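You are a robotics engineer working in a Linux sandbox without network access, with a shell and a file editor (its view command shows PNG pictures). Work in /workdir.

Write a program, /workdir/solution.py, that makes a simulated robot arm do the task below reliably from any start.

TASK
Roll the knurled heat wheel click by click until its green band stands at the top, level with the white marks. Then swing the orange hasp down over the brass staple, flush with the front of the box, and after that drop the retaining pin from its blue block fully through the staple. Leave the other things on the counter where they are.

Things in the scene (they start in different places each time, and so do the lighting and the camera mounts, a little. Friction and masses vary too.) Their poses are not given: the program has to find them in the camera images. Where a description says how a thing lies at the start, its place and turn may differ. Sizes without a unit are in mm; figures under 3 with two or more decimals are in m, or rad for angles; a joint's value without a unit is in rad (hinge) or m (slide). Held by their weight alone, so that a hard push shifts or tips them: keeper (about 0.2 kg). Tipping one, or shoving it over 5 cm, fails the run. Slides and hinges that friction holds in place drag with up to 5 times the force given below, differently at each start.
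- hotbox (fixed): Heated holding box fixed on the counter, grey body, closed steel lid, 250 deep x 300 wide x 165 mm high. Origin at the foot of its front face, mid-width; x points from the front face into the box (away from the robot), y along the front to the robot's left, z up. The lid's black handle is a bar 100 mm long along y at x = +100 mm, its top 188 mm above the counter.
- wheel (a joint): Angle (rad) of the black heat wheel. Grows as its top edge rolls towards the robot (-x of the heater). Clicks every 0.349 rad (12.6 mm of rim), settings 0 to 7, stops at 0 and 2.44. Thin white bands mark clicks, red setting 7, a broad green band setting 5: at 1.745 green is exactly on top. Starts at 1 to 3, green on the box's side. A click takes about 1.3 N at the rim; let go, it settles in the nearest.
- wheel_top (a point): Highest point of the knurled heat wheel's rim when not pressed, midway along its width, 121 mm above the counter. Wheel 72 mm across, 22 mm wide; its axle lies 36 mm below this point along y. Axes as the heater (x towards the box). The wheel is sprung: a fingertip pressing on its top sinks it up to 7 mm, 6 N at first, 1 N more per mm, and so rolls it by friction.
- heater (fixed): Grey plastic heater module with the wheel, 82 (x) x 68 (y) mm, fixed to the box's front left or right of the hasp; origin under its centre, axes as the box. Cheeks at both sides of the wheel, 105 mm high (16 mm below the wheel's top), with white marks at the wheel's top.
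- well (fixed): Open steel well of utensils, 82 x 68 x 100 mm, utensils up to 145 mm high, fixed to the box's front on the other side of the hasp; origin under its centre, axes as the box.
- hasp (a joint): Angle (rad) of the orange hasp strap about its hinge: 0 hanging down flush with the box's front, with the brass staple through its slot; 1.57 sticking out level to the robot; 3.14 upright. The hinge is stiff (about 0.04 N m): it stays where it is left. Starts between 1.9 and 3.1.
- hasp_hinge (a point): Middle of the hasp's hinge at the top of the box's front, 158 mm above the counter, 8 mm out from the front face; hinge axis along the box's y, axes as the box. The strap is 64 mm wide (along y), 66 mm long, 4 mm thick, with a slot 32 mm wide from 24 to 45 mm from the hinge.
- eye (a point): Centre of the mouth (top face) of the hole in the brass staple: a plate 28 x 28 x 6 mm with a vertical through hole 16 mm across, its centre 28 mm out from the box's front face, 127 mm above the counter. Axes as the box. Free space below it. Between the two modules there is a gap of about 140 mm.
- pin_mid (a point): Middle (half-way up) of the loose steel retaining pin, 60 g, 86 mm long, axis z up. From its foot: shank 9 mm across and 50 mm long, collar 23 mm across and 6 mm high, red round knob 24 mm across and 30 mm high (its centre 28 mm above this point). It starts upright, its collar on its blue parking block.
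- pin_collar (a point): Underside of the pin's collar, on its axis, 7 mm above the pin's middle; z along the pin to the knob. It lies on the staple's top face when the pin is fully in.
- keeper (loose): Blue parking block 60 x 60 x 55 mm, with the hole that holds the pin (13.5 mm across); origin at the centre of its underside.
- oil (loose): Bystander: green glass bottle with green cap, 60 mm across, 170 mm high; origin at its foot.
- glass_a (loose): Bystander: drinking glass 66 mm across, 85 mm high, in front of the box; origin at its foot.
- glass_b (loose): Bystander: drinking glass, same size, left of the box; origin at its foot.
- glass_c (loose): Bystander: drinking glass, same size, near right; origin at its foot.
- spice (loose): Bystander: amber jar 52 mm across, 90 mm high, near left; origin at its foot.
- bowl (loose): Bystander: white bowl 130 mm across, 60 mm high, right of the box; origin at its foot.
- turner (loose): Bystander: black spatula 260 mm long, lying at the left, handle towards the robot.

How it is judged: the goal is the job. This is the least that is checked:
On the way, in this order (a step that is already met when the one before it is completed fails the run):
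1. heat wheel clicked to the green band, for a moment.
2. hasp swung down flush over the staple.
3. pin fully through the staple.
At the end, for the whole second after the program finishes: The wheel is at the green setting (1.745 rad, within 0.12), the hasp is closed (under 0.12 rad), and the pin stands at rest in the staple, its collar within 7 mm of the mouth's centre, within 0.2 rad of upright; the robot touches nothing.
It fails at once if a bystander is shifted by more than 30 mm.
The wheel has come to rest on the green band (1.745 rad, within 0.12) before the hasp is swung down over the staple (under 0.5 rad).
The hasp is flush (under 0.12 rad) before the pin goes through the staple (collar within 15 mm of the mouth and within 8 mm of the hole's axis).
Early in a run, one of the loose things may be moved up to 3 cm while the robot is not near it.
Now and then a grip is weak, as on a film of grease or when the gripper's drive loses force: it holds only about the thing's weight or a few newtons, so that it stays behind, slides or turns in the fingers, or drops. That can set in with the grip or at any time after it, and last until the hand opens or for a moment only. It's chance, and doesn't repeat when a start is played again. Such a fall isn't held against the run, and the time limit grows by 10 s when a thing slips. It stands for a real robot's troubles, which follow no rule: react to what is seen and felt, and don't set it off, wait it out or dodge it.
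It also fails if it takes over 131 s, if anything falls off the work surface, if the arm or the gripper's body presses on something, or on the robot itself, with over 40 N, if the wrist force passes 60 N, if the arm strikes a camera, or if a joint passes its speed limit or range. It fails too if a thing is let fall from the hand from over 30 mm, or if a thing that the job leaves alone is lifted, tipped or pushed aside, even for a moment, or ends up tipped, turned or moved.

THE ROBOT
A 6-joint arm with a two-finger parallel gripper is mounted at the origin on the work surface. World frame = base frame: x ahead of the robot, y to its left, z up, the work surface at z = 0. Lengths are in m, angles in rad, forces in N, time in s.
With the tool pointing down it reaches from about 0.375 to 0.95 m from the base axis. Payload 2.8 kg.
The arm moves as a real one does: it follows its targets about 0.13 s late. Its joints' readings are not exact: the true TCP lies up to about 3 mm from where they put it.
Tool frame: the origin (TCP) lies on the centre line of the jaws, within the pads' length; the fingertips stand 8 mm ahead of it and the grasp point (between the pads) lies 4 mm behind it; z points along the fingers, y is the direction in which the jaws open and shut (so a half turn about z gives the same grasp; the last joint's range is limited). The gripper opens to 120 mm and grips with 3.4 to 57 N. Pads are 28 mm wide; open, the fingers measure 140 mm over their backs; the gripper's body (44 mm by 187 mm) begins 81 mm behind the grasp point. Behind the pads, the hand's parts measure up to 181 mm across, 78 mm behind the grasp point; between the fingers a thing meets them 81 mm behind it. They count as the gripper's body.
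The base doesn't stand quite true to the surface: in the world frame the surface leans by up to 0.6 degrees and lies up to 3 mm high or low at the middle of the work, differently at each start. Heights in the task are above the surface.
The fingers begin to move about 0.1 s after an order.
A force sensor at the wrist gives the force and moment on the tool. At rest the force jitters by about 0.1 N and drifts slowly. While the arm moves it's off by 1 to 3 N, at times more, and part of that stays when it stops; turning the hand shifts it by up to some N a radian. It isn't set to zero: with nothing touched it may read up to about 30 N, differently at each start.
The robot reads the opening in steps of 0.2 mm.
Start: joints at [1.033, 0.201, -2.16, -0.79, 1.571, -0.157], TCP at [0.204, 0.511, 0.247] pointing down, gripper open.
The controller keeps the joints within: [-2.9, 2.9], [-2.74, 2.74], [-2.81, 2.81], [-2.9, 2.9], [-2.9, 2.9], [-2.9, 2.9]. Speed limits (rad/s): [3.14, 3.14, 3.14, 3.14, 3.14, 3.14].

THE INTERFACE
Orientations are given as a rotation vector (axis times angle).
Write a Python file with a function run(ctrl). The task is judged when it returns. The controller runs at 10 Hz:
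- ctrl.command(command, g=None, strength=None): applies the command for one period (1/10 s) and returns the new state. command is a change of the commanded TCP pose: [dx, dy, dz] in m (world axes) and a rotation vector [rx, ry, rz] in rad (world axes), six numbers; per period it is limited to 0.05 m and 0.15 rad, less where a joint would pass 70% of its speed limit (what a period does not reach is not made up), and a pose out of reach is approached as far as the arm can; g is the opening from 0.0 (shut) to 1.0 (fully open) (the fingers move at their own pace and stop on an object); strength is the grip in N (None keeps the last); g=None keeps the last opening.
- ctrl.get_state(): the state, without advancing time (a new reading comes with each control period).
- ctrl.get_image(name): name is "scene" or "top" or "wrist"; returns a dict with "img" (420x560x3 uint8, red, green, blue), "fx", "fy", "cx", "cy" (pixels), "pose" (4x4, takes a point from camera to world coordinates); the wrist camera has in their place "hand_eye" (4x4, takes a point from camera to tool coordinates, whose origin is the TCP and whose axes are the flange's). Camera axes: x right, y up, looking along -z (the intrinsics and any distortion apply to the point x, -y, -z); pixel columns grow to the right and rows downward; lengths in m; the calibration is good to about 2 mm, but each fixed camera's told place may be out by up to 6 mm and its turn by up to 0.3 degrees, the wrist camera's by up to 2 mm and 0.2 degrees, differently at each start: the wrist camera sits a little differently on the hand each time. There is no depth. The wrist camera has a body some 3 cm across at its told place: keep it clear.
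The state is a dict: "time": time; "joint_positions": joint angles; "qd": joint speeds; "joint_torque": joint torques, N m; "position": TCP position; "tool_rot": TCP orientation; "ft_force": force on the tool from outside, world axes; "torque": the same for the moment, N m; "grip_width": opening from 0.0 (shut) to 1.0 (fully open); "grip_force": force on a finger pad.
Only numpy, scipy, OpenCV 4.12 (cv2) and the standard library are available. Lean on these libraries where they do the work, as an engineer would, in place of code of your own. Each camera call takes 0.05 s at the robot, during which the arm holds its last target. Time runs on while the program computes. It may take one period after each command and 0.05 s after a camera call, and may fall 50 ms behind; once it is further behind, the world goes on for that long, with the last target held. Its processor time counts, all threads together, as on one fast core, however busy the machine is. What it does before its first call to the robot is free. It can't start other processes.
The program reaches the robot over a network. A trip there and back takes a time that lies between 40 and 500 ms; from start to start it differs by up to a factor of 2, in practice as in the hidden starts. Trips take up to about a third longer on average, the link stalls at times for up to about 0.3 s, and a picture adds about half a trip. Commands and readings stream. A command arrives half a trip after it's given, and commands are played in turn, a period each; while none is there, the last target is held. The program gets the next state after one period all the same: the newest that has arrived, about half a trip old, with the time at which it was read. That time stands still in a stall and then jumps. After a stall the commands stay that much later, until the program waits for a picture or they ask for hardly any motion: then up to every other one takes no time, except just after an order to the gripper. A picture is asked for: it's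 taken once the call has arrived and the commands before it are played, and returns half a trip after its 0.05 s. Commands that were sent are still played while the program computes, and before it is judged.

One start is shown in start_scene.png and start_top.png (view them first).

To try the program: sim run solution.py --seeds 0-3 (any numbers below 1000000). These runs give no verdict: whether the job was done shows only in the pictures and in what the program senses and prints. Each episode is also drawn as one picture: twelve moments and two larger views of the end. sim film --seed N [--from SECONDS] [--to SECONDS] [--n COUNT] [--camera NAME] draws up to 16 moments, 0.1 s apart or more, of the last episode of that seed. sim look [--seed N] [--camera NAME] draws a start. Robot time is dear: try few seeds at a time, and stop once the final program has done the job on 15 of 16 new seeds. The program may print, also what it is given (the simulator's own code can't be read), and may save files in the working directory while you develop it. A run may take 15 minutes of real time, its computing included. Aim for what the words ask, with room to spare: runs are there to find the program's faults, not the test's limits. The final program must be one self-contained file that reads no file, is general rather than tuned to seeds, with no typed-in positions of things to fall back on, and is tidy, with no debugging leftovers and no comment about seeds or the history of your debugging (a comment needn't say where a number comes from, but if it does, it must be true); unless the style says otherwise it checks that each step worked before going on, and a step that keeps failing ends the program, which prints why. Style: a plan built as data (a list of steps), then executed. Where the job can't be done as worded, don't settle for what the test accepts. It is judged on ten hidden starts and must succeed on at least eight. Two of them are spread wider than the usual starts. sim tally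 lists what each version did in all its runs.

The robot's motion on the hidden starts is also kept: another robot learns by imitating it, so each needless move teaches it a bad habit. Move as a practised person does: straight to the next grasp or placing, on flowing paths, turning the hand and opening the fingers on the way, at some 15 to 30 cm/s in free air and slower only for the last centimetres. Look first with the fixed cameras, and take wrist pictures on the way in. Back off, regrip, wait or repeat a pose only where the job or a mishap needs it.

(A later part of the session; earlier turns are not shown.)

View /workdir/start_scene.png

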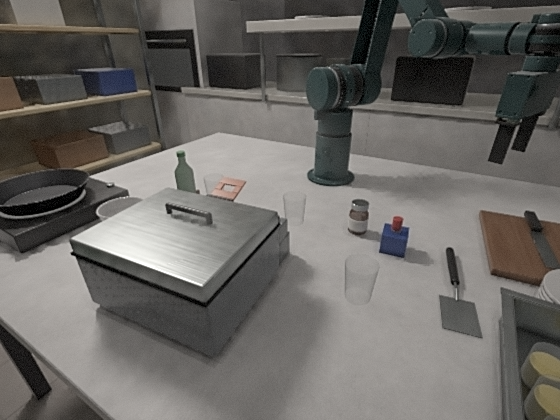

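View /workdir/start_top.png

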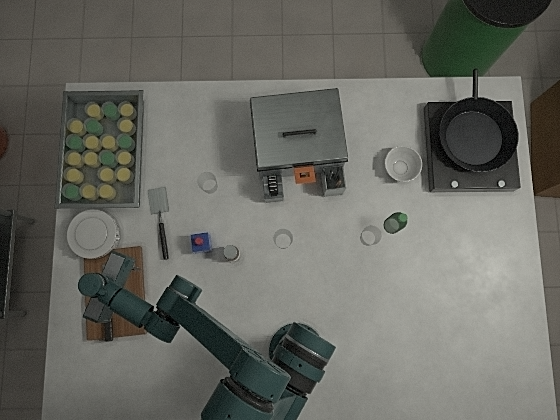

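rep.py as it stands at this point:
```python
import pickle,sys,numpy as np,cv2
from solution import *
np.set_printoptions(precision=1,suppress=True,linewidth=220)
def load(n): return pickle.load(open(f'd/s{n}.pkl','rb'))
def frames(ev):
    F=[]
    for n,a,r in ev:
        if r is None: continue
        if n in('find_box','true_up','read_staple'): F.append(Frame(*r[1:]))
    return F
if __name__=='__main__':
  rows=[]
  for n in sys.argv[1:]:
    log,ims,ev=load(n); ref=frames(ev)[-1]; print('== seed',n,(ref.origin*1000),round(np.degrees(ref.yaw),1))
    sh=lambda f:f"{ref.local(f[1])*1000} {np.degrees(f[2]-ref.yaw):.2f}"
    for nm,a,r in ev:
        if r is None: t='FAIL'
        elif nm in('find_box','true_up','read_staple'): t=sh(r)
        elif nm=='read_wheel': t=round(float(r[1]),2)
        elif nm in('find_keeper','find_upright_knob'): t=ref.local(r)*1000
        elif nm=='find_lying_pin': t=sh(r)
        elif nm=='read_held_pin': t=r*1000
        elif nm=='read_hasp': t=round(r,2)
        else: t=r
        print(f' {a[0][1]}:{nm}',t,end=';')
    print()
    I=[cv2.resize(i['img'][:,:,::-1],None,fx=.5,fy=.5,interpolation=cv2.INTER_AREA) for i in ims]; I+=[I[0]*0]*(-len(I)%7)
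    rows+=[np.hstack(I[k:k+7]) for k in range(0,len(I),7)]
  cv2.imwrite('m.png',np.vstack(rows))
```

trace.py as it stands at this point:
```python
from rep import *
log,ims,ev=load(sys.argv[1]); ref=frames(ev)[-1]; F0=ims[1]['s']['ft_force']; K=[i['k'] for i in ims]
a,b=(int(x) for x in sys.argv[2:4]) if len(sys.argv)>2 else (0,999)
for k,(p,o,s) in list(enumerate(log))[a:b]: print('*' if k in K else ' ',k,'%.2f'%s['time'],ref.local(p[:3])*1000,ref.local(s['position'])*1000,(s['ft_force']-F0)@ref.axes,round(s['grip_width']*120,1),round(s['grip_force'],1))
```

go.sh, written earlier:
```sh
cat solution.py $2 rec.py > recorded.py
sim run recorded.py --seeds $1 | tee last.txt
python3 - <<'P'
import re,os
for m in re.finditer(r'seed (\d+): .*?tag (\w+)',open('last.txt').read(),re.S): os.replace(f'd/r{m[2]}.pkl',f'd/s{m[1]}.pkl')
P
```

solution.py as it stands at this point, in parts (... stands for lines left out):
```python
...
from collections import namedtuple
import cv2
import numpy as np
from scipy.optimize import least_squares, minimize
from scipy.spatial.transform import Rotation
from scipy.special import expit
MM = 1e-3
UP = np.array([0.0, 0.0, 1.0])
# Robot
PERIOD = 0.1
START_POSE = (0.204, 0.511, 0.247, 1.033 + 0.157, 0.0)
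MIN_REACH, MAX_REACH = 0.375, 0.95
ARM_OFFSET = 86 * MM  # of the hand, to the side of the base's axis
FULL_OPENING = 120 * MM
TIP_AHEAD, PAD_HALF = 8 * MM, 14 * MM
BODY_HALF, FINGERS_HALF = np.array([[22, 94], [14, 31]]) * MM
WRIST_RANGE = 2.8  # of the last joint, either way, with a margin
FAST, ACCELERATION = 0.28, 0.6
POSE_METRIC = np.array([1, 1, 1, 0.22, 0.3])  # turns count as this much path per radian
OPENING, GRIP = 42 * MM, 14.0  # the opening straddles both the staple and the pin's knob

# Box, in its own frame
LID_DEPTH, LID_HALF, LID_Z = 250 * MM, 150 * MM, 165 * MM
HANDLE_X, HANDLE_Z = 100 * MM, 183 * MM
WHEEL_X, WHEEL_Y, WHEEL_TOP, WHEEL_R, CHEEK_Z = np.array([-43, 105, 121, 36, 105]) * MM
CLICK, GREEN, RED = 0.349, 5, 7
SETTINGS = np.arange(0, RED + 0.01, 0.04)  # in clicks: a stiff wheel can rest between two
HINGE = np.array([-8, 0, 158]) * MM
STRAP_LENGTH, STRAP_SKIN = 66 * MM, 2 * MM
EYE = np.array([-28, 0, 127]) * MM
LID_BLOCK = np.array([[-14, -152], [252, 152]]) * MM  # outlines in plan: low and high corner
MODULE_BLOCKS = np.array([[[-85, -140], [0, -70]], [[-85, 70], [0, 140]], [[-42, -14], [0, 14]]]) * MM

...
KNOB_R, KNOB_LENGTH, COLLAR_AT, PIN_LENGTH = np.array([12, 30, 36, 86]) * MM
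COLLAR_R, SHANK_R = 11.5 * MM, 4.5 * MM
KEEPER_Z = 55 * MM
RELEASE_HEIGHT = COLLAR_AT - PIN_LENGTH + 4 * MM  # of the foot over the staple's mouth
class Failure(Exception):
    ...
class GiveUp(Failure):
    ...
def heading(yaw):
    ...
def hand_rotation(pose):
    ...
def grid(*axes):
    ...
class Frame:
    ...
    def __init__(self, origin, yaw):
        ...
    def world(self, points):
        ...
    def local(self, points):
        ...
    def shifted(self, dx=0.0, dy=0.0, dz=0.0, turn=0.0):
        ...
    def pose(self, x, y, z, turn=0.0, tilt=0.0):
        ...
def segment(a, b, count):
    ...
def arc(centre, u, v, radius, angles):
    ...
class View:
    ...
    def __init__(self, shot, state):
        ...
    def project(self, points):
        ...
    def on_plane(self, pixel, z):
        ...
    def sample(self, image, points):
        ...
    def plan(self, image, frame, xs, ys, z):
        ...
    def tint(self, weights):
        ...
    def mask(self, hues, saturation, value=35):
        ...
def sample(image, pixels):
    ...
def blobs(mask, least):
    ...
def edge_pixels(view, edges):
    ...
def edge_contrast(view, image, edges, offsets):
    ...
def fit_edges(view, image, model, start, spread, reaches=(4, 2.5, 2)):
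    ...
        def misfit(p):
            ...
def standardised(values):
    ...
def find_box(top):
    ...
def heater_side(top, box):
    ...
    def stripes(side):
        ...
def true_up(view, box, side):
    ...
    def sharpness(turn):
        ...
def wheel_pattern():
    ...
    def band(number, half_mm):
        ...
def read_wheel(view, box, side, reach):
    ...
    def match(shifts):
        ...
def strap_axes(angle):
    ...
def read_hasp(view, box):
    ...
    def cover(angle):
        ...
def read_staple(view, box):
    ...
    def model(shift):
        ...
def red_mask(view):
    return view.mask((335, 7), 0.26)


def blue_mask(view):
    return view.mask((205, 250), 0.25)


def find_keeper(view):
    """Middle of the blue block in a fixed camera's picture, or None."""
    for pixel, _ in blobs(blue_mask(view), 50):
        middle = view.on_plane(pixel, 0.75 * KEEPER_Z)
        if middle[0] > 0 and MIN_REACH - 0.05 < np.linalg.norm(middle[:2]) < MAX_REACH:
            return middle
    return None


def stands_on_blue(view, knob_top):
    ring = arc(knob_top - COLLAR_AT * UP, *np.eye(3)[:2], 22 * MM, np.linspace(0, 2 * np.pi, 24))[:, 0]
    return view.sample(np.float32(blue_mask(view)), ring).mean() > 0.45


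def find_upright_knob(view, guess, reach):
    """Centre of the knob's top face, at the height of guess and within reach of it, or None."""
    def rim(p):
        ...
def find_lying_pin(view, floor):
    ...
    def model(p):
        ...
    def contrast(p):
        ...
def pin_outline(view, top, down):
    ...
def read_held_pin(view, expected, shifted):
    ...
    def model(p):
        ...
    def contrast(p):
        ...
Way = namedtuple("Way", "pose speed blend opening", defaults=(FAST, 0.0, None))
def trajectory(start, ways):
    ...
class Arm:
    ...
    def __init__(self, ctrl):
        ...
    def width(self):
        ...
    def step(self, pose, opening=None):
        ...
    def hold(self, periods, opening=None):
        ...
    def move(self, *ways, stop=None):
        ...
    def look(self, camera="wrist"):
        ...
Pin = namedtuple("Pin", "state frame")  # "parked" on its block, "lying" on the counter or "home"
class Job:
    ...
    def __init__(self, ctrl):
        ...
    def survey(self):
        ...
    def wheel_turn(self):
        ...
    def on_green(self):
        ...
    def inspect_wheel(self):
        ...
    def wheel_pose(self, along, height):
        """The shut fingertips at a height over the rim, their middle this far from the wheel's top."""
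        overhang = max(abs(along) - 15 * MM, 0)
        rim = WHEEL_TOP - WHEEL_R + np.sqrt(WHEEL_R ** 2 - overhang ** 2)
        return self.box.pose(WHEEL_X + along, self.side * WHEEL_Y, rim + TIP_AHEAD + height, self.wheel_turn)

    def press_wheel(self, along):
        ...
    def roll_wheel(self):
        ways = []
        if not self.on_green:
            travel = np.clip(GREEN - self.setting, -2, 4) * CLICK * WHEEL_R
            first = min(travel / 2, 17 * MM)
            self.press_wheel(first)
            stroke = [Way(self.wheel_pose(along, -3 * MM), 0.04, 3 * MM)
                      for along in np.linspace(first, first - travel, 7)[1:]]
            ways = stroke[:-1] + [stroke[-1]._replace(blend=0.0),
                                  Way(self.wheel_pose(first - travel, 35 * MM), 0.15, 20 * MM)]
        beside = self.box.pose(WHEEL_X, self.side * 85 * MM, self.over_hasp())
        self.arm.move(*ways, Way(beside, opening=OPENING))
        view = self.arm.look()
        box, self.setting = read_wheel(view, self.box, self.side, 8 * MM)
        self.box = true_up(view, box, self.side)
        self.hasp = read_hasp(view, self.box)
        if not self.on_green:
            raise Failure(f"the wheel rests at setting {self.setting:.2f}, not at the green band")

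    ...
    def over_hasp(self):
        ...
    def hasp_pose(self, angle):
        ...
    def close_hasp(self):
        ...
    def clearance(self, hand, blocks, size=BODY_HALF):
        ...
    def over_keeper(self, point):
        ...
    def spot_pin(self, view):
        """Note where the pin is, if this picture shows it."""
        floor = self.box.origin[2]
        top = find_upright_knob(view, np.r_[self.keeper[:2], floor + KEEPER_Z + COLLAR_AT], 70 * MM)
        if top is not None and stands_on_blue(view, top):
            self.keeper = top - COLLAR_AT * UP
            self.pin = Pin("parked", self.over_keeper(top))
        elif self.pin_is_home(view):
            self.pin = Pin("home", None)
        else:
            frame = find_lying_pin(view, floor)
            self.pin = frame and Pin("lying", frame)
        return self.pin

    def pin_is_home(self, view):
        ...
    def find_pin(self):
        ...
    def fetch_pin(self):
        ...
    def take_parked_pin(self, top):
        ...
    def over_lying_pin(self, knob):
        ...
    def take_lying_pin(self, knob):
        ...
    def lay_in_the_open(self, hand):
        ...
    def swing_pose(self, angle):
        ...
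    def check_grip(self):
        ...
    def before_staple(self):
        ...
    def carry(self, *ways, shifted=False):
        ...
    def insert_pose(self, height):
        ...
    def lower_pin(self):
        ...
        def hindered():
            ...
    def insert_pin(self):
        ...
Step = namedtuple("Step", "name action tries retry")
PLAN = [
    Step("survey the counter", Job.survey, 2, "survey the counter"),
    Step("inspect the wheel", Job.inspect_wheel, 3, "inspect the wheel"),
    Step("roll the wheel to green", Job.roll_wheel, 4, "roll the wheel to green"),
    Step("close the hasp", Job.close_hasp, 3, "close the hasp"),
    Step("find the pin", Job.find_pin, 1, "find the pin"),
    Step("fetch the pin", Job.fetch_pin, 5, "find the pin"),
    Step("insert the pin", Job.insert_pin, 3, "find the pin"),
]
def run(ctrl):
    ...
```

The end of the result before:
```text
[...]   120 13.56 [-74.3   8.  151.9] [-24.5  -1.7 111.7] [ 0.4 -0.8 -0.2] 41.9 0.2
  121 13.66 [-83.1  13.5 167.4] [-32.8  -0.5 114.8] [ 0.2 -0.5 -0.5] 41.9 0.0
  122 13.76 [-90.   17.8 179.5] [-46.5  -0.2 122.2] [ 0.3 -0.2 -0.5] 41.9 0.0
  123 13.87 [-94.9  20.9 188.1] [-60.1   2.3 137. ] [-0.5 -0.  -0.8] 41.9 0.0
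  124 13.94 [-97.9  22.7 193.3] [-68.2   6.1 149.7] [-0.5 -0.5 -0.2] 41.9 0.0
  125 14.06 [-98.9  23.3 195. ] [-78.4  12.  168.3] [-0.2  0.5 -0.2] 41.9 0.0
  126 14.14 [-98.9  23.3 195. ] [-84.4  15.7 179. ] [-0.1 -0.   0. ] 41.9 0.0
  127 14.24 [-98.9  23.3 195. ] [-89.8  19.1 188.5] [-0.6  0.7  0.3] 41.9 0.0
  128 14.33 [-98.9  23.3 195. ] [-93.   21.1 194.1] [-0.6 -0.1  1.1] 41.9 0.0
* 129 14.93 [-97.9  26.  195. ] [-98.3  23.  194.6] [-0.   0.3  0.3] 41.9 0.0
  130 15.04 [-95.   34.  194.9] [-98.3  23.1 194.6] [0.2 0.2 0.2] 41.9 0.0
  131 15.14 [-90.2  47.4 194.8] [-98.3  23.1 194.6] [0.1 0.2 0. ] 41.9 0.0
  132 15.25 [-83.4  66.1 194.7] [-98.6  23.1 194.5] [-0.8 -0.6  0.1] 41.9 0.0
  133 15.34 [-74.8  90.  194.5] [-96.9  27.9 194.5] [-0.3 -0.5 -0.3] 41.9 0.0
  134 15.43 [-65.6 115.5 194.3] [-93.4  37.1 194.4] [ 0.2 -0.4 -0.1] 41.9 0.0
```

```bash
cd /workdir; python3 - <<'E'
s=open('solution.py').read()
a="            travel = np.clip(GREEN - self.setting, -2, 4) * CLICK * WHEEL_R\n"
assert a in s
s=s.replace(a,"""            travel = np.clip(GREEN - self.setting, -2, 4.2) * CLICK * WHEEL_R
            travel += np.sign(travel) * 1.2 * MM  # the arm trails, and lifts before the stroke's very end
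""")
open('solution.py','w').write(s)
E
cat > short.py <<'E'

_iw=Job.inspect_wheel
def _iw2(j): _iw(j); j.setting+=0.36
PLAN[1]=PLAN[1]._replace(action=_iw2); del PLAN[3:]
E
bash go.sh 212 short.py | head -8; bash go.sh 205 short.py | head -8; python3 rep.py 212 205
```

```text
seed 212: ran (11.54 s, 0.41 s of it while the program computed)
  peaks (forces smoothed over 0.04 s; joint_speed as a share of its limit): {'wrist_N': 10.0, 'joint_speed': 0.36}
  printed:
    Done: the wheel is on green, the hasp is shut and the pin stands in the staple.
    tag 048b446e
seed 212 drawn, picture: /workdir/pics/film_52_212.png
1 run
seed 205: ran (11.97 s, 0.31 s of it while the program computed)
  peaks (forces smoothed over 0.04 s; joint_speed as a share of its limit): {'wrist_N': 11.52, 'joint_speed': 0.36}
  printed:
    Done: the wheel is on green, the hasp is shut and the pin stands in the staple.
    tag 04329d9a
seed 205 drawn, picture: /workdir/pics/film_53_205.png
1 run
== seed 212 [ 524.9 -130.3    4.3] 10.4
 0:find_box [ 2.8  5.6 -4.3] -0.45; 0:heater_side -1; 0:find_keeper [ 65.  413.4  36.9]; 1:read_wheel 2.84; 1:true_up [-1.4 -0.  -4.3] -0.10; 1:read_hasp 2.9; 2:read_wheel 5.0; 2:true_up [0. 0. 0.] 0.00; 2:read_hasp 2.9;
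== seed 205 [ 583.7 -118.7   -0.1] -0.9
 0:find_box [-1.7  2.6  0.1] 0.90; 0:heater_side 1; 0:find_keeper [-104.5  408.7   41.3]; 1:read_wheel 1.96; 1:true_up [-0.5 -0.3  0.1] 0.00; 1:read_hasp 3.06; 2:read_wheel 4.96; 2:true_up [0. 0. 0.] 0.00; 2:read_hasp 3.04;
```

```bash
cd /workdir; cat > endm.py <<'E'
import cv2,glob,numpy as np,os,sys
for f in sys.argv[1:]:
    im=cv2.imread(f)[675:1125,:600].astype(np.float32)
    g=im[...,1]-(im[...,0]+im[...,2])/2; g[:150]=0; g[230:]=0; g[:,490:]=0
    m=(g>0.6*g.max()).astype(np.uint8); n,l,st,c=cv2.connectedComponentsWithStats(m); k=1+st[1:,4].argmax(); cx,cy=c[k]
    x=int(cx+(33 if cx<320 else -33)); prof=im[int(cy)-14:int(cy)+15,x-3:x+4].mean((1,2)); w=np.clip(prof-(prof.max()+np.median(prof))/2,0,None)
    my=int(cy)-14+(w*np.arange(29)).sum()/w.sum(); print(f,round(cy-my,1),'rad %.3f'%((cy-my-3.4)*.79/36))
E
python3 endm.py $(ls pics/film_*_212.png | head -2) pics/film_*_203.png; python3 - <<'E'
from rep import *
for n in (203,7,1):
  log,ims,ev=load(n); box=frames(ev)[-1]; side=ev[1][2]
  print(n,[round(float(read_wheel(View(ims[k],ims[k]['s']),box,side,.008)[1]),2) for k in (1,2,3,len(ims)-2,len(ims)-1)])
E
python3 trace.py 212 56 80 | cut -c1-110
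```

```text
pics/film_49_212.png -1.2 rad -0.101
pics/film_50_212.png 2.9 rad -0.010
pics/film_41_203.png -0.3 rad -0.080
pics/film_51_203.png 3.0 rad -0.009
203 [2.0, 5.0, 5.0, 5.0, 5.0]
7 [2.92, 4.84, 4.88, 4.8, 4.84]
1 [2.8, 4.96, 5.0, 4.96, 4.96]
  56 6.81 [ -32.7 -104.9  128. ] [ -31.9 -108.8  134.6] [ 0.2  0.2 -0.3] 0.4 0.0
  57 6.92 [ -32.7 -104.9  127.1] [ -31.8 -107.3  131.4] [0.  0.  0.1] 0.4 0.0
  58 7.03 [ -32.7 -104.9  126.2] [ -31.8 -106.5  130.2] [ 0.3 -0.2  0.9] 0.4 0.0
  59 7.13 [ -32.7 -104.9  125.3] [ -31.9 -106.1  129. ] [-0.3  0.   0.4] 0.4 0.0
  60 7.22 [ -32.7 -104.9  124.4] [ -31.5 -106.1  128.7] [-0.8  1.1  4.7] 0.4 2.1
  61 7.33 [ -35.  -104.9  125.4] [ -31.5 -106.1  127.8] [-0.7  1.1  5.4] 0.4 2.5
  62 7.41 [ -38.9 -104.9  126. ] [ -31.5 -106.1  127. ] [-1.   1.3  6.3] 0.4 2.9
  63 7.52 [ -42.8 -104.9  126. ] [ -31.4 -106.2  126.2] [-1.3  1.5  7.1] 0.4 3.3
  64 7.58 [ -46.7 -104.9  126. ] [ -31.4 -106.2  125.7] [-1.2  1.   7.5] 0.4 3.5
  65 7.71 [ -50.7 -104.9  126. ] [ -32.4 -105.9  125.5] [-0.2 -1.6  7.8] 0.4 3.7
  66 7.80 [ -54.6 -104.9  126. ] [ -33.8 -105.6  125.2] [ 2.4 -4.9  8.2] 0.4 3.8
  67 7.88 [ -56.5 -104.9  127.5] [ -36.8 -105.6  125.2] [ 1.5 -5.2  7.6] 0.4 3.8
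  68 8.02 [ -56.5 -104.9  135. ] [ -42.6 -105.8  124.9] [-0.3 -6.   8.4] 0.4 4.0
  69 8.07 [ -56.5 -104.9  148. ] [ -45.  -105.8  124.9] [-0.5 -6.4  8.3] 0.4 3.9
  70 8.22 [ -56.1 -104.4  161.9] [ -49.6 -105.8  125.4] [ 1.3 -5.9  6.9] 0.4 3.6
  71 8.33 [ -55.3 -103.   172.2] [ -52.3 -105.8  127.9] [-0.9 -4.5  5.4] 0.4 2.3
  72 8.43 [ -54.  -100.7  181.6] [ -54.6 -101.4  131.1] [ 0.3  1.7 -1.7] 0.4 0.0
  73 8.47 [-52.3 -98.  193.2] [ -55.1 -101.6  136.8] [-0.7 -0.6 -0.1] 0.4 0.0
  74 8.63 [-50.6 -95.1 205.1] [-57.5 -99.1 155.2] [-0.1  1.   0.1] 24.7 0.0
  75 8.72 [-49.  -92.4 216.5] [-57.2 -99.5 165.6] [0.1 0.1 0.1] 39.4 0.0
  76 8.82 [-47.6 -90.1 226.2] [-57.1 -98.2 175.1] [-0.3 -0.1 -1.1] 41.7 0.0
  77 8.93 [-46.5 -88.3 234. ] [-55.7 -95.9 186.2] [-0.8  0.5  0. ] 41.9 0.0
  78 9.03 [-45.6 -86.8 240.2] [-53.9 -93.3 197.9] [-0.4 -1.   0.3] 41.9 0.0
  79 9.12 [-45.  -85.8 244.6] [-52.3 -91.  208.3] [ 0.1 -0.6  0.7] 41.9 0.0
```

```bash
cd /workdir; sed -i 's/+=0.36/+=0.22/' short.py; bash go.sh 212 short.py | head -6; bash go.sh 203 short.py | head -6; python3 rep.py 212 203
```

```text
seed 212: ran (11.59 s, 0.37 s of it while the program computed)
  peaks (forces smoothed over 0.04 s; joint_speed as a share of its limit): {'wrist_N': 9.86, 'joint_speed': 0.35}
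  printed:
    Done: the wheel is on green, the hasp is shut and the pin stands in the staple.
    tag 048b446e
seed 212 drawn, picture: /workdir/pics/film_54_212.png
seed 203: ran (12.06 s, 0.42 s of it while the program computed)
  peaks (forces smoothed over 0.04 s; joint_speed as a share of its limit): {'wrist_N': 9.34, 'joint_speed': 0.37}
  printed:
    Done: the wheel is on green, the hasp is shut and the pin stands in the staple.
    tag 044481f0
seed 203 drawn, picture: /workdir/pics/film_55_203.png
== seed 212 [ 524.9 -130.1    4.4] 10.5
 0:find_box [ 2.9  5.4 -4.4] -0.50; 0:heater_side -1; 0:find_keeper [ 65.4 413.2  36.8]; 1:read_wheel 2.84; 1:true_up [-1.4 -0.1 -4.4] -0.15; 1:read_hasp 2.9; 2:read_wheel 5.0; 2:true_up [0. 0. 0.] 0.00; 2:read_hasp 2.9;
== seed 203 [549.1  10.    2.1] -31.1
 0:find_box [-5.7  3.7 -2.1] 1.10; 0:heater_side 1; 0:find_keeper [-140.7  188.4   39.2]; 1:read_wheel 1.96; 1:true_up [-1.4 -0.9 -2.1] 0.10; 1:read_hasp 2.64; 2:read_wheel 5.0; 2:true_up [0. 0. 0.] 0.00; 2:read_hasp 2.64;
```

```bash
cd /workdir; cat > short.py <<'E'

_rw=read_wheel
_off=[]
def read_wheel(*a):
    b,s=_rw(*a)
    if not _off: _off.append(5-round(s))
    return b,s+_off[0]
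del PLAN[3:]
E
bash go.sh 1 short.py | head -7; bash go.sh 6 short.py | head -7; python3 rep.py 1 6
```

```text
seed 1: ran (11.35 s, 0.43 s of it while the program computed)
  peaks (forces smoothed over 0.04 s; joint_speed as a share of its limit): {'wrist_N': 7.74, 'joint_speed': 0.36}
  printed:
    Done: the wheel is on green, the hasp is shut and the pin stands in the staple.
    tag 04ae36d8
seed 1 drawn, picture: /workdir/pics/film_56_1.png
1 run
seed 6: ran (10.53 s, 0.28 s of it while the program computed)
  peaks (forces smoothed over 0.04 s; joint_speed as a share of its limit): {'wrist_N': 7.93, 'joint_speed': 0.38}
  printed:
    Done: the wheel is on green, the hasp is shut and the pin stands in the staple.
    tag 042f5868
seed 6 drawn, picture: /workdir/pics/film_57_6.png
1 run
== seed 1 [704.   30.8  -1.6] -4.8
 0:find_box [-5.1 10.7  1.6] -0.20; 0:heater_side -1; 0:find_keeper [-188.   269.    42.8]; 1:read_wheel 4.8; 1:true_up [ 0.4 -0.6  1.6] 0.00; 1:read_hasp 2.74; 2:read_wheel 4.96; 2:true_up [0. 0. 0.] 0.00; 2:read_hasp 2.76;
== seed 6 [658.8   8.7   1.5] 3.5
 0:find_box [ 0.9  1.7 -1.5] -1.00; 0:heater_side 1; 0:find_keeper [-203.2 -298.2   39.8]; 1:read_wheel 4.8; 1:true_up [-0.7 -0.1 -1.5] 0.00; 1:read_hasp 2.02; 2:read_wheel 4.96; 2:true_up [0. 0. 0.] 0.00; 2:read_hasp 2.02;
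```

```bash
cd /workdir; sed -i "s/and the wheel's setting\.\"\"\"/and the wheel's setting in clicks.\"\"\"/; s/# in clicks: a stiff wheel can rest between two/# in clicks: the wheel can rest off a click/" solution.py; awk 'length>112{print FNR": "length}' solution.py; grep -n "print(\|open(" solution.py; sim run solution.py --seeds 300-307 | grep -v "drawn\|printed"; sim run solution.py --seeds 308-315 | grep -v "drawn\|printed"; python3 endm.py pics/film_*_3[01]?.png; python3 - <<'E'
import cv2,glob,numpy as np,os
I=[cv2.imread(max(glob.glob(f'pics/film_*_{s}.png'),key=os.path.getmtime)) for s in range(300,316)]
W=[np.vstack([i[675+130:675+270,130:550],i[675+70:675+310,700:1120]]) for i in I]
cv2.imwrite('m.png',np.vstack([np.hstack(W[k:k+4]) for k in range(0,16,4)]))
E
```

View /workdir/m.png

```text
772:            self.lay_in_the_open(hand)
782:    def lay_in_the_open(self, hand):
822:                    print(f"Going on by the earlier pictures: {why}.")
900:                print(f"Stopped: could not {step.name}: {why}.")
902:            print(f"Could not {step.name}: {why}. Trying again.")
906:    print("Done: the wheel is on green, the hasp is shut and the pin stands in the staple.")
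seed 300: ran (29.44 s, 0.71 s of it while the program computed)
  peaks (forces smoothed over 0.04 s; joint_speed as a share of its limit): {'wrist_N': 9.66, 'joint_speed': 0.37}
    Done: the wheel is on green, the hasp is shut and the pin stands in the staple.
seed 301: ran (28.64 s, 0.62 s of it while the program computed)
  peaks (forces smoothed over 0.04 s; joint_speed as a share of its limit): {'wrist_N': 10.36, 'joint_speed': 0.37}
    Done: the wheel is on green, the hasp is shut and the pin stands in the staple.
seed 302: ran (27.71 s, 0.75 s of it while the program computed)
  peaks (forces smoothed over 0.04 s; joint_speed as a share of its limit): {'wrist_N': 10.18, 'joint_speed': 0.41}
    Done: the wheel is on green, the hasp is shut and the pin stands in the staple.
seed 303: ran (35.16 s, 0.53 s of it while the program computed)
  peaks (forces smoothed over 0.04 s; joint_speed as a share of its limit): {'wrist_N': 17.32, 'joint_speed': 0.37}
    Could not roll the wheel to green: the wheel rests at setting 5.20, not at the green band. Trying again.
    Done: the wheel is on green, the hasp is shut and the pin stands in the staple.
seed 304: ran (27.89 s, 0.34 s of it while the program computed)
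  peaks (forces smoothed over 0.04 s; joint_speed as a share of its limit): {'wrist_N': 11.44, 'joint_speed': 0.38}
    Done: the wheel is on green, the hasp is shut and the pin stands in the staple.
seed 305: ran (29.75 s, 0.44 s of it while the program computed)
  peaks (forces smoothed over 0.04 s; joint_speed as a share of its limit): {'wrist_N': 10.83, 'joint_speed': 0.36}
    Done: the wheel is on green, the hasp is shut and the pin stands in the staple.
seed 306: ran (28.28 s, 0.48 s of it while the program computed)
  peaks (forces smoothed over 0.04 s; joint_speed as a share of its limit): {'wrist_N': 10.21, 'joint_speed': 0.37}
    Done: the wheel is on green, the hasp is shut and the pin stands in the staple.
seed 307: ran (31.97 s, 0.67 s of it while the program computed)
  peaks (forces smoothed over 0.04 s; joint_speed as a share of its limit): {'wrist_N': 11.18, 'joint_speed': 0.38}
    Done: the wheel is on green, the hasp is shut and the pin stands in the staple.
8 run
seed 308: ran (29.13 s, 0.67 s of it while the program computed)
  peaks (forces smoothed over 0.04 s; joint_speed as a share of its limit): {'wrist_N': 11.11, 'joint_speed': 0.36}
    Done: the wheel is on green, the hasp is shut and the pin stands in the staple.
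seed 309: ran (36.31 s, 0.61 s of it while the program computed)
  peaks (forces smoothed over 0.04 s; joint_speed as a share of its limit): {'wrist_N': 11.44, 'joint_speed': 0.37}
    Could not roll the wheel to green: the wheel rests at setting 5.60, not at the green band. Trying again.
    Done: the wheel is on green, the hasp is shut and the pin stands in the staple.
seed 310: ran (29.22 s, 0.53 s of it while the program computed)
  peaks (forces smoothed over 0.04 s; joint_speed as a share of its limit): {'wrist_N': 10.7, 'joint_speed': 0.37}
    Done: the wheel is on green, the hasp is shut and the pin stands in the staple.
seed 311: ran (4.46 s, 0.72 s of it while the program computed)
  peaks (forces smoothed over 0.04 s; joint_speed as a share of its limit): {'wrist_N': 0.14, 'joint_speed': 0.0}
    Could not survey the counter: the blue block is not in sight. Trying again.
    Stopped: could not survey the counter: the blue block is not in sight.
seed 312: ran (28.25 s, 0.62 s of it while the program computed)
  peaks (forces smoothed over 0.04 s; joint_speed as a share of its limit): {'wrist_N': 15.28, 'joint_speed': 0.34}
    Done: the wheel is on green, the hasp is shut and the pin stands in the staple.
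seed 313: ran (29.73 s, 0.48 s of it while the program computed)
  peaks (forces smoothed over 0.04 s; joint_speed as a share of its limit): {'wrist_N': 11.65, 'joint_speed': 0.36}
    Done: the wheel is on green, the hasp is shut and the pin stands in the staple.
seed 314: ran (27.52 s, 0.35 s of it while the program computed)
  peaks (forces smoothed over 0.04 s; joint_speed as a share of its limit): {'wrist_N': 10.43, 'joint_speed': 0.37}
    Done: the wheel is on green, the hasp is shut and the pin stands in the staple.
seed 315: ran (29.14 s, 0.54 s of it while the program computed)
  peaks (forces smoothed over 0.04 s; joint_speed as a share of its limit): {'wrist_N': 10.61, 'joint_speed': 0.37}
    Done: the wheel is on green, the hasp is shut and the pin stands in the staple.
8 run
pics/film_65_300.png 3.6 rad 0.005
pics/film_65_301.png 3.7 rad 0.006
pics/film_65_302.png 3.6 rad 0.005
pics/film_65_303.png 3.1 rad -0.007
pics/film_65_304.png 3.7 rad 0.006
pics/film_65_305.png 3.1 rad -0.007
pics/film_65_306.png 3.1 rad -0.007
pics/film_65_307.png 3.2 rad -0.004
pics/film_73_308.png 4.0 rad 0.013
pics/film_73_309.png 3.2 rad -0.003
pics/film_73_310.png 3.3 rad -0.002
pics/film_73_312.png 2.7 rad -0.015
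pics/film_73_313.png 3.7 rad 0.006
pics/film_73_314.png 3.4 rad 0.000
pics/film_73_315.png 3.3 rad -0.001
Traceback (most recent call last):
  File "<stdin>", line 2, in <module>
ValueError: max() iterable argument is empty
```

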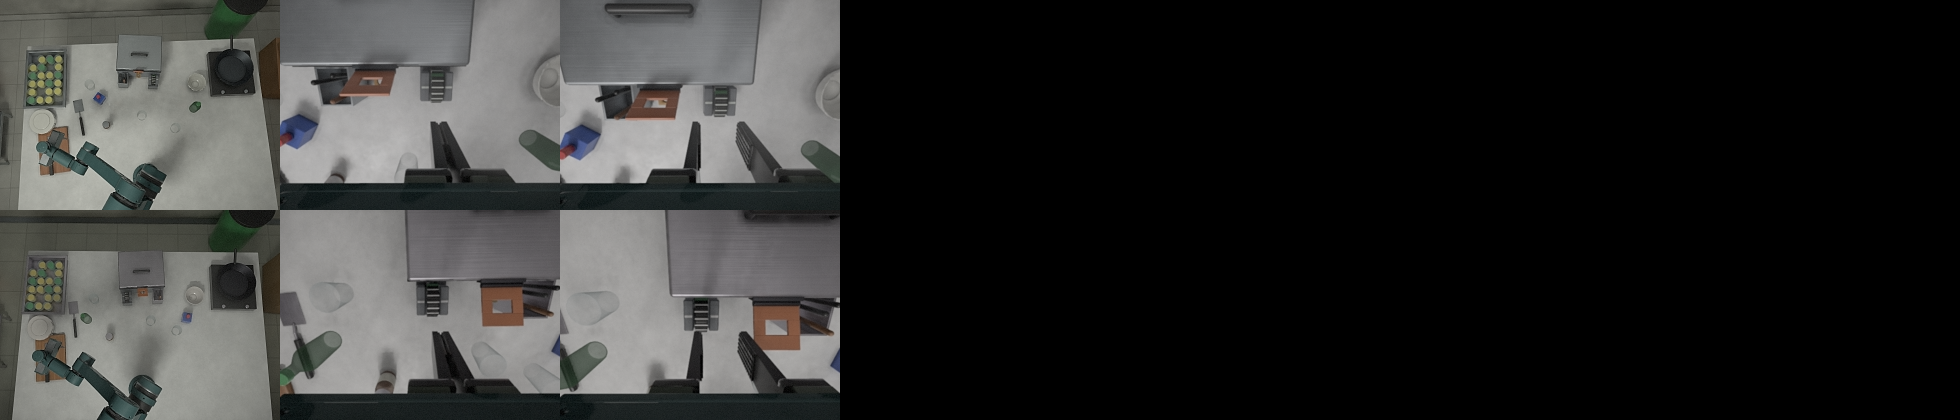

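```bash
cd /workdir; sim look --seed 311 --camera top; sim look --seed 311 --camera scene; echo; printf '\ndel PLAN[3:]\n' > short.py; bash go.sh 309 short.py | head -6; bash go.sh 303 short.py | head -6; python3 rep.py 309 303; python3 trace.py 309 55 90 | cut -c1-110;  python3 - <<'E'
import cv2,glob,os,numpy as np
f=sorted(glob.glob('pics/look_*.png'),key=os.path.getmtime)[-2:]
cv2.imwrite('m.png',cv2.resize(np.hstack([cv2.imread(x) for x in f]),None,fx=1.6,fy=1.6))
E
```

View /workdir/m.png

```text
picture: /workdir/pics/look_21.png
picture: /workdir/pics/look_22.png

seed 309: ran (19.95 s, 0.49 s of it while the program computed)
  peaks (forces smoothed over 0.04 s; joint_speed as a share of its limit): {'wrist_N': 11.63, 'joint_speed': 0.38}
  printed:
    Could not roll the wheel to green: the wheel rests at setting 6.00, not at the green band. Trying again.
    Done: the wheel is on green, the hasp is shut and the pin stands in the staple.
    tag 049557a0
seed 303: ran (13.53 s, 0.44 s of it while the program computed)
  peaks (forces smoothed over 0.04 s; joint_speed as a share of its limit): {'wrist_N': 10.94, 'joint_speed': 0.37}
  printed:
    Done: the wheel is on green, the hasp is shut and the pin stands in the staple.
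    tag 04992d84
seed 303 drawn, picture: /workdir/pics/film_75_303.png
== seed 309 [664.1 -35.   -3.1] -16.1
 0:find_box [11.4 -4.6  3.1] 1.05; 0:heater_side -1; 0:find_keeper [ -62.  -262.6   44.4]; 1:read_wheel 0.96; 1:true_up [ 0.7 -0.4  3.1] -0.10; 1:read_hasp 2.0; 2:read_wheel 6.0; 2:true_up [ 0.3 -0.9 -0.5] -0.20; 2:read_hasp 2.12; 3:read_wheel 5.0; 3:true_up [0. 0. 0.] 0.00; 3:read_hasp 2.12;
== seed 303 [699.5  -3.8  -1.8] -19.2
 0:find_box [-1.8  2.6  1.8] -0.75; 0:heater_side -1; 0:find_keeper [ -53.3 -272.7   43.1]; 1:read_wheel 0.92; 1:true_up [ 0.8 -0.3  1.8] 0.00; 1:read_hasp 1.94; 2:read_wheel 5.16; 2:true_up [0. 0. 0.] 0.00; 2:read_hasp 2.06;
  55 7.22 [ -25.5 -105.4  135.4] [ -28.9 -108.7  151.5] [ 0.2 -0.7 -0.3] 0.4 0.0
  56 7.30 [ -25.5 -105.4  134.5] [ -27.  -107.6  144.9] [ 0.6 -0.6 -0.8] 0.4 0.0
  57 7.38 [ -25.5 -105.4  133.6] [ -25.9 -106.8  140.6] [ 0.6 -0.9 -0.1] 0.4 0.0
  58 7.46 [ -25.5 -105.4  132.7] [ -25.4 -106.3  138.6] [ 0.3 -0.5 -0.2] 0.4 0.0
  59 7.56 [ -25.5 -105.4  132.6] [ -24.9 -105.9  137.6] [-0.1 -0.6 -0. ] 0.4 0.0
  60 7.72 [ -25.5 -105.4  132.1] [ -24.4 -105.7  136.5] [-0.  -0.5  0.4] 0.4 0.0
  61 7.82 [ -25.5 -105.4  131.2] [ -24.3 -105.7  135.6] [ 0.4 -1.  -0.1] 0.4 0.0
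  62 7.92 [ -25.5 -105.4  130.3] [ -24.2 -105.7  134.6] [ 0.1 -0.2  0.1] 0.4 0.0
  63 7.96 [ -25.5 -105.4  129.4] [ -24.2 -105.7  134.3] [ 0.4 -0.3  0.1] 0.4 0.0
  64 8.06 [ -25.5 -105.4  128.8] [ -24.1 -105.7  133.5] [ 0.3 -0.6 -0.1] 0.4 0.0
  65 8.21 [ -25.5 -105.4  128. ] [ -24.  -105.7  132.8] [ 0.2 -0.7  0. ] 0.4 0.0
  66 8.29 [ -25.5 -105.4  127.3] [ -23.9 -105.7  132.5] [ 0.  -0.5  0. ] 0.4 0.0
  67 8.41 [ -25.5 -105.4  127. ] [ -23.8 -105.7  131.7] [ 0.  -0.2 -0.2] 0.4 0.0
  68 8.51 [ -25.5 -105.4  126.2] [ -23.7 -105.7  130.8] [ 0.2 -0.6  0.1] 0.4 0.0
  69 8.61 [ -25.5 -105.4  125.3] [ -23.6 -105.7  130. ] [ 0.3 -0.5 -0.1] 0.4 0.0
  70 8.71 [ -25.5 -105.4  124.5] [ -24.3 -105.7  128.9] [ 0.2 -0.2 -0.2] 0.4 0.0
  71 8.81 [ -25.5 -105.4  123.6] [ -24.1 -105.7  128.5] [-0.6 -0.6  2.5] 0.4 1.3
  72 8.87 [ -25.5 -105.4  123. ] [ -23.9 -105.7  128.4] [-0.8 -0.2  3.4] 0.4 1.9
  73 8.93 [ -28.  -105.4  123.7] [ -23.9 -105.7  128.1] [-0.4 -0.3  4. ] 0.4 2.1
  74 9.12 [ -31.8 -105.4  124.8] [ -24.  -105.7  126.7] [ 0.3 -0.6  5.3] 0.4 2.8
  75 9.21 [ -35.7 -105.4  125.5] [ -23.9 -105.7  126.1] [-0.1 -0.3  5.8] 0.4 3.1
  76 9.29 [ -39.7 -105.4  125.5] [ -23.8 -105.7  125.5] [-0.4 -0.4  6.6] 0.4 3.3
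  77 9.39 [ -43.7 -105.4  125.5] [ -23.7 -105.7  124.8] [-0.9 -0.3  7.4] 0.4 3.6
  78 9.47 [ -47.6 -105.4  125.5] [ -23.7 -105.7  124.4] [-0.2  0.1  7.6] 0.4 3.8
  79 9.62 [ -51.6 -105.4  125.5] [ -25.5 -105.7  123.7] [ 3.7 -0.8 10.2] 0.4 4.5
  80 9.70 [ -55.6 -105.4  125.5] [ -29.  -105.6  122.4] [ 2.6 -1.1  9.8] 0.4 5.1
  81 9.82 [ -59.6 -105.3  125.4] [ -34.2 -105.5  122.7] [ 0.3 -2.2  9.8] 0.4 5.0
  82 9.93 [ -63.5 -105.3  124.8] [ -37.7 -105.5  123.1] [ 3.  -2.7  8.6] 0.4 4.8
  83 10.03 [ -67.4 -105.3  124. ] [ -41.7 -105.4  123.3] [ 1.  -2.8  9.4] 0.4 4.8
  84 10.10 [ -71.1 -105.3  122.6] [ -45.2 -105.4  122.9] [ 0.2 -3.5  9.3] 0.4 5.0
  85 10.18 [ -74.7 -105.3  120.9] [ -48.3 -105.4  122.8] [ 0.5 -3.5  9.5] 0.4 4.9
  86 10.28 [ -77.5 -105.3  119.8] [ -51.2 -105.5  123.7] [ 3.2 -4.7  9. ] 0.4 4.5
  87 10.39 [ -77.5 -105.3  125.4] [ -56.5 -105.3  123.1] [ 1.1 -5.1  9.4] 0.4 4.8
  88 10.51 [ -77.5 -105.3  137. ] [ -61.5 -105.3  122.3] [-0.5 -5.1  9.1] 0.4 5.1
  89 10.62 [ -76.9 -105.   151.3] [ -65.1 -105.2  122.1] [ 0.3 -6.2  9.7] 0.4 4.9
```

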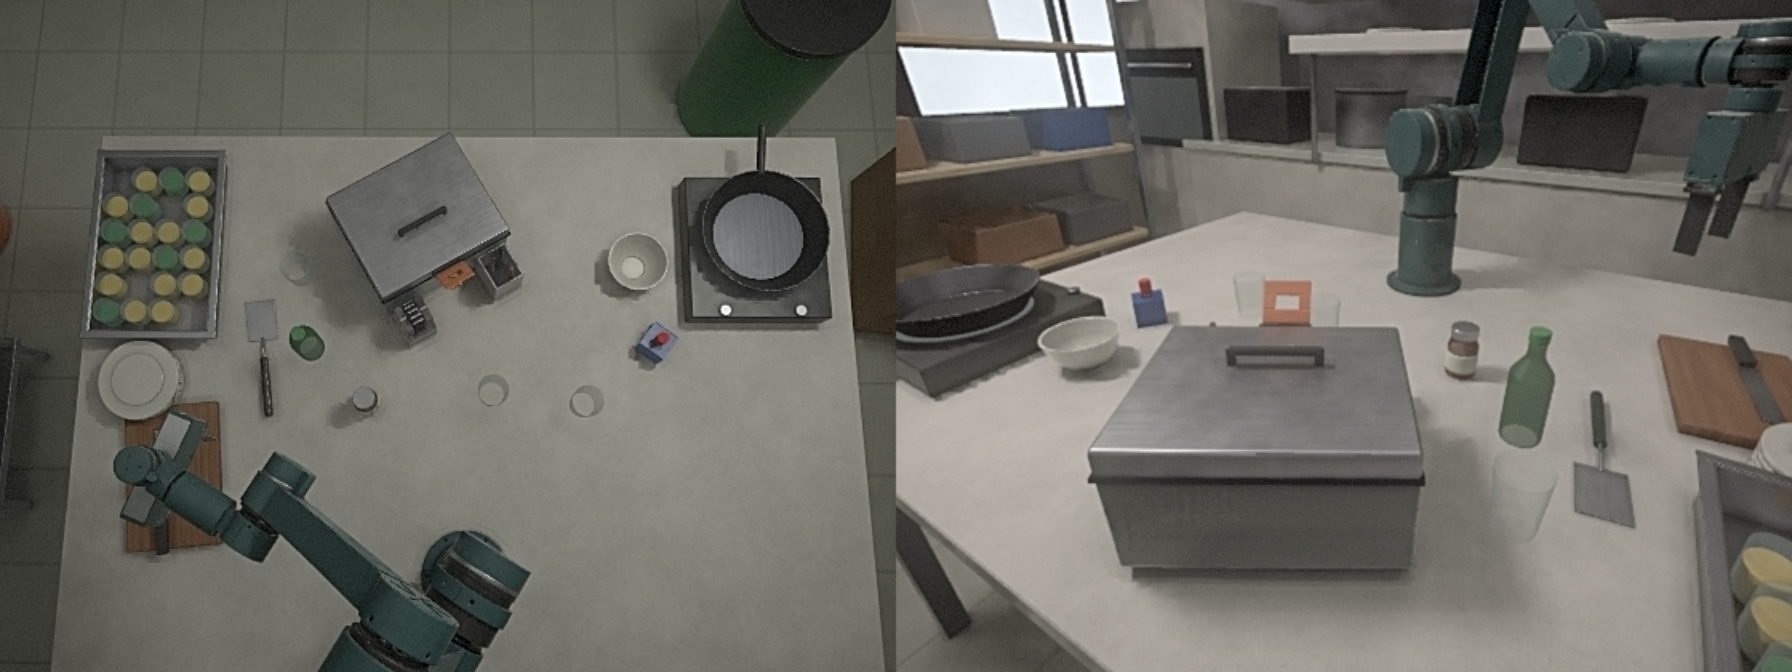

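```bash
cd /workdir; python3 - <<'E'
from rep import *
P=pickle.load(open('d/p0.pkl','rb'))
for k,c,(x,y) in ((21,'top',(410,214)),(22,'scene',(158,192))):
    s=dict(P[c]);s['img']=cv2.imread(f'pics/look_{k}.png')[:,:,::-1];v=View(s,P['s'])
    print(blobs(blue_mask(v),10),find_keeper(v))
    hsv=cv2.cvtColor(cv2.GaussianBlur(v.rgb,(3,3),.6),cv2.COLOR_RGB2HSV)[y-8:y+9:4,x-8:x+9:4]; print(hsv[...,0],hsv[...,1]*100)
E
printf '\ndel PLAN[1:]\n' > short.py; bash go.sh 311 short.py; python3 - <<'E'
from rep import *
log,ims,ev=load(311)
for i in ims[:2]:
    v=View(i,i['s']); print(blobs(blue_mask(v),10),[v.on_plane(p,.04) for p,_ in blobs(blue_mask(v),10)])
cv2.imwrite('m.png',np.hstack([i['img'][:,:,::-1] for i in ims[:2]]))
E
```

View /workdir/m.png

```text
[(array([405. , 219.3]), np.int32(27))] None
[[ 65.8 222.5 237.5 322.4 333. ]
 [219.6 228.  348.9   0.2 339.3]
 [224.  232.9 351.2 352.1 282. ]
 [224.  224.6 228.3 228.7 222.2]
 [216.6 223.5 225.  223.3  66.4]] [[ 3.4 11.8 12.1 12.4  3.6]
 [10.1 12.5 38.5 56.1 22.1]
 [14.4 19.4 40.7 41.3  9.9]
 [29.  20.4 15.6 14.9  8.6]
 [ 7.  22.4 28.7 13.6  2.9]]
[(array([112.5,  80.3]), np.int32(692)), (array([152., 188.]), np.int32(30)), (array([162.3, 186.1]), np.int32(14))] None
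[[236.8 321.6 308.2 232.3 236.3]
 [227.6 229.4 230.8 229.4 234.3]
 [230.5 229.3 231.4 229.9 232.9]
 [235.7 229.6 230.7 229.2 233.1]
 [244.1 230.8 232.3 232.  235.9]] [[19.6 19.2 13.8 25.2  7.9]
 [27.4 25.6 23.4 25.7 14.3]
 [20.5 22.1 21.3 21.4 16.8]
 [12.5 20.3 20.9 20.8 18.6]
 [ 5.7 18.8 18.3 17.  14.7]]
seed 311: ran (3.99 s, 0.31 s of it while the program computed)
  peaks (forces smoothed over 0.04 s; joint_speed as a share of its limit): {'wrist_N': 0.14, 'joint_speed': 0.0}
  printed:
    Could not survey the counter: the blue block is not in sight. Trying again.
    Stopped: could not survey the counter: the blue block is not in sight.
    tag 0422e1bd
1 run
[(array([405.1, 219.4]), np.int32(30))] [array([ 0.5, -0.4,  0. ])]
[(array([112.3,  80.2]), np.int32(692)), (array([151.6, 188. ]), np.int32(26)), (array([162.4, 186.2]), np.int32(13))] [array([-1.7, -3.8,  0. ]), array([ 0.5, -0.4,  0. ]), array([ 0.5, -0.4,  0. ])]
```

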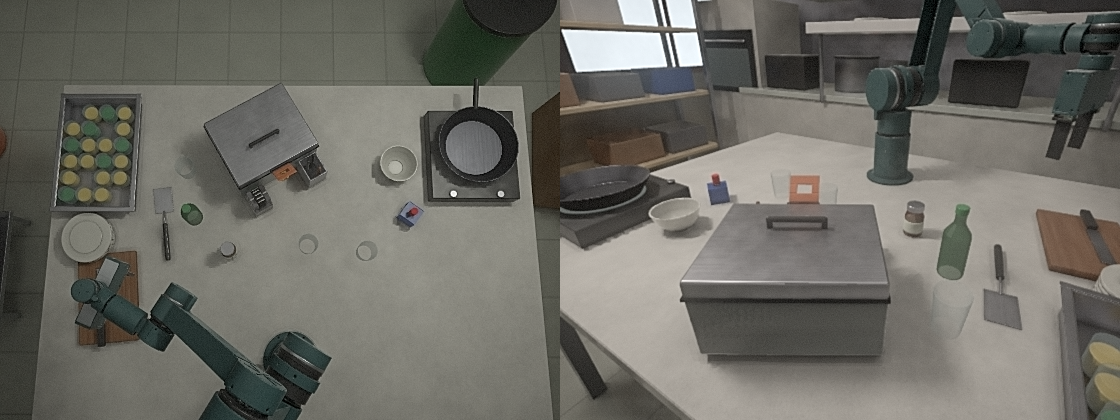

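```bash
cd /workdir; python3 - <<'E'
s=open('solution.py').read()
def rep(a,b):
    global s
    assert s.count(a)==1,a
    s=s.replace(a,b)
rep("view.mask((205, 250), 0.25)","view.mask((205, 255), 0.11)")
rep("view.mask((335, 7), 0.26)","view.mask((335, 7), 0.22)")
a=s.index('def find_keeper('); b=s.index('def stands_on_blue')
s=s[:a]+'''def find_keeper(view):
    """Middle of the blue block, the bluest patch within reach in a fixed camera's picture, or None."""
    blueness = cv2.blur(np.maximum(view.rgb[..., 2] - view.rgb[..., :2].max(2), 0), (17, 17))
    patches = [pixel for pixel, area in blobs(blue_mask(view), 40) if area < 1200]
    for pixel in sorted(patches, key=lambda pixel: -sample(blueness, [pixel])[0]):
        middle = view.on_plane(pixel, 0.75 * KEEPER_Z)
        if middle[0] > 0 and MIN_REACH - 0.05 < np.linalg.norm(middle[:2]) < MAX_REACH:
            return middle
    return None


'''+s[b:]
rep("if top is not None and stands_on_blue(view, top):","if top is not None and (self.last_seen is None or stands_on_blue(view, top)):")
rep("""            first = min(travel / 2, 17 * MM)
""","""            first = min(travel / 2, 17 * MM)
            # Past the fingertips' flat, their edge rolls the rim further than the hand moves.
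            travel -= 0.15 * max(travel - first - TIP_FLAT_HALF, 0)
""")
rep("max(abs(along) - 15 * MM, 0)","max(abs(along) - TIP_FLAT_HALF, 0)")
rep("BODY_HALF, FINGERS_HALF =","TIP_FLAT_HALF = 15 * MM  # of the shut fingertips, along their diagonal\nBODY_HALF, FINGERS_HALF =")
open('solution.py','w').write(s)
E
python3 - <<'E'
from rep import *
import old,glob
P=pickle.load(open('d/p0.pkl','rb'))
V=[]
for k in list(range(1,7))+list(range(9,22)):
    s=dict(P['top']);s['img']=cv2.imread(f'pics/look_{k}.png')[:,:,::-1];V.append(s|{'s':P['s']})
V+=[pickle.load(open(f,'rb'))[1][0] for f in glob.glob('d/s*.pkl')]
for s in V:
    v=View(s,s['s']);a=find_keeper(v);b=old.find_keeper(old.View(s,s['s']))
    bl=cv2.blur(np.maximum(v.rgb[...,2]-v.rgb[...,:2].max(2),0),(17,17))
    print((a*1000)[:2] if b is None else round(np.linalg.norm(a-b)*1000),[round(float(sample(bl,[p])[0])) for p,_ in blobs(blue_mask(v),40)],end='; ')
i=load(311)[1][1];print(find_keeper(View(i,i['s']))*1000)
for n in (2,3,4):
    ims=pickle.load(open(f'd/drop/s{n}.pkl','rb'))[1]; print([find_lying_pin(View(ims[k],ims[k]['s']),0) is not None for k in (1,6)])
E
bash go.sh 311 | head -6; bash go.sh 309 | head -6; python3 rep.py 311 309
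```

```text
0 [23]; 0 [24]; 1 [25]; 2 [19]; 2 [24]; 2 [26]; 2 [19]; 1 [24]; 2 [21]; 2 [17]; 0 [22]; 0 [31]; 4 [26]; 1 [20]; 1 [21]; 6 [19]; 3 [25]; 1 [21]; [ 462.3 -413.1] [9]; 1 [26]; 1 [29]; 2 [19]; 6 [19]; 0 [24]; 2 [30]; [ 486.9 -394.4] [9]; 1 [21]; 2 [19]; 0 [24]; 1 [18]; 2 [31]; 2 [24]; 1 [25]; 1 [29]; 3 [20]; [ 505.3 -387.2   41.3]
[False, True]
[False, True]
[False, True]
seed 311: ran (29.18 s, 0.48 s of it while the program computed)
  peaks (forces smoothed over 0.04 s; joint_speed as a share of its limit): {'wrist_N': 10.81, 'joint_speed': 0.36}
  printed:
    Done: the wheel is on green, the hasp is shut and the pin stands in the staple.
    tag 0422e1bd
seed 311 drawn, picture: /workdir/pics/film_77_311.png
seed 309: ran (30.34 s, 0.38 s of it while the program computed)
  peaks (forces smoothed over 0.04 s; joint_speed as a share of its limit): {'wrist_N': 11.63, 'joint_speed': 0.38}
  printed:
    Done: the wheel is on green, the hasp is shut and the pin stands in the staple.
    tag 049557a0
seed 309 drawn, picture: /workdir/pics/film_78_309.png
== seed 311 [625.4  45.3   1.2] 29.4
 0:find_box [ 5.7 -2.5 -1.2] 0.60; 0:heater_side 1; 0:find_keeper [-336.6 -315.1   40.1]; 1:read_wheel 1.76; 1:true_up [-2.4 -0.2 -1.2] 0.05; 1:read_hasp 2.36; 2:read_wheel 4.96; 2:true_up [-1.5 -0.6  0. ] 0.00; 2:read_hasp 2.36; 3:read_hasp 0.0; 3:read_staple [-0.9 -0.8  0. ] 0.00; 3:read_hasp 0.0; 4:find_upright_knob [-339.  -328.8   91. ]; 5:read_held_pin [  5.   -0.  -17.3  -4.5]; 5:read_staple [0. 0. 0.] 0.00; 6:find_upright_knob [-27.5  -1.3 163. ];
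== seed 309 [663.2 -35.   -3.6] -16.2
 0:find_box [12.3 -4.3  3.6] 1.25; 0:heater_side -1; 0:find_keeper [ -60.6 -262.7   44.8]; 1:read_wheel 0.96; 1:true_up [1.6 0.  3.6] 0.10; 1:read_hasp 1.98; 2:read_wheel 5.0; 2:true_up [ 1.2 -0.7  0. ] 0.00; 2:read_hasp 2.14; 3:read_hasp 0.02; 3:read_staple [-0.6 -0.9  0. ] 0.00; 3:read_hasp 0.0; 4:find_upright_knob [ -65.6 -261.8   91. ]; 5:read_held_pin [  5.   -0.7 -15.9 -10.4]; 5:read_staple [0. 0. 0.] 0.00; 6:find_upright_knob [-28.1  -0.3 163. ];
```

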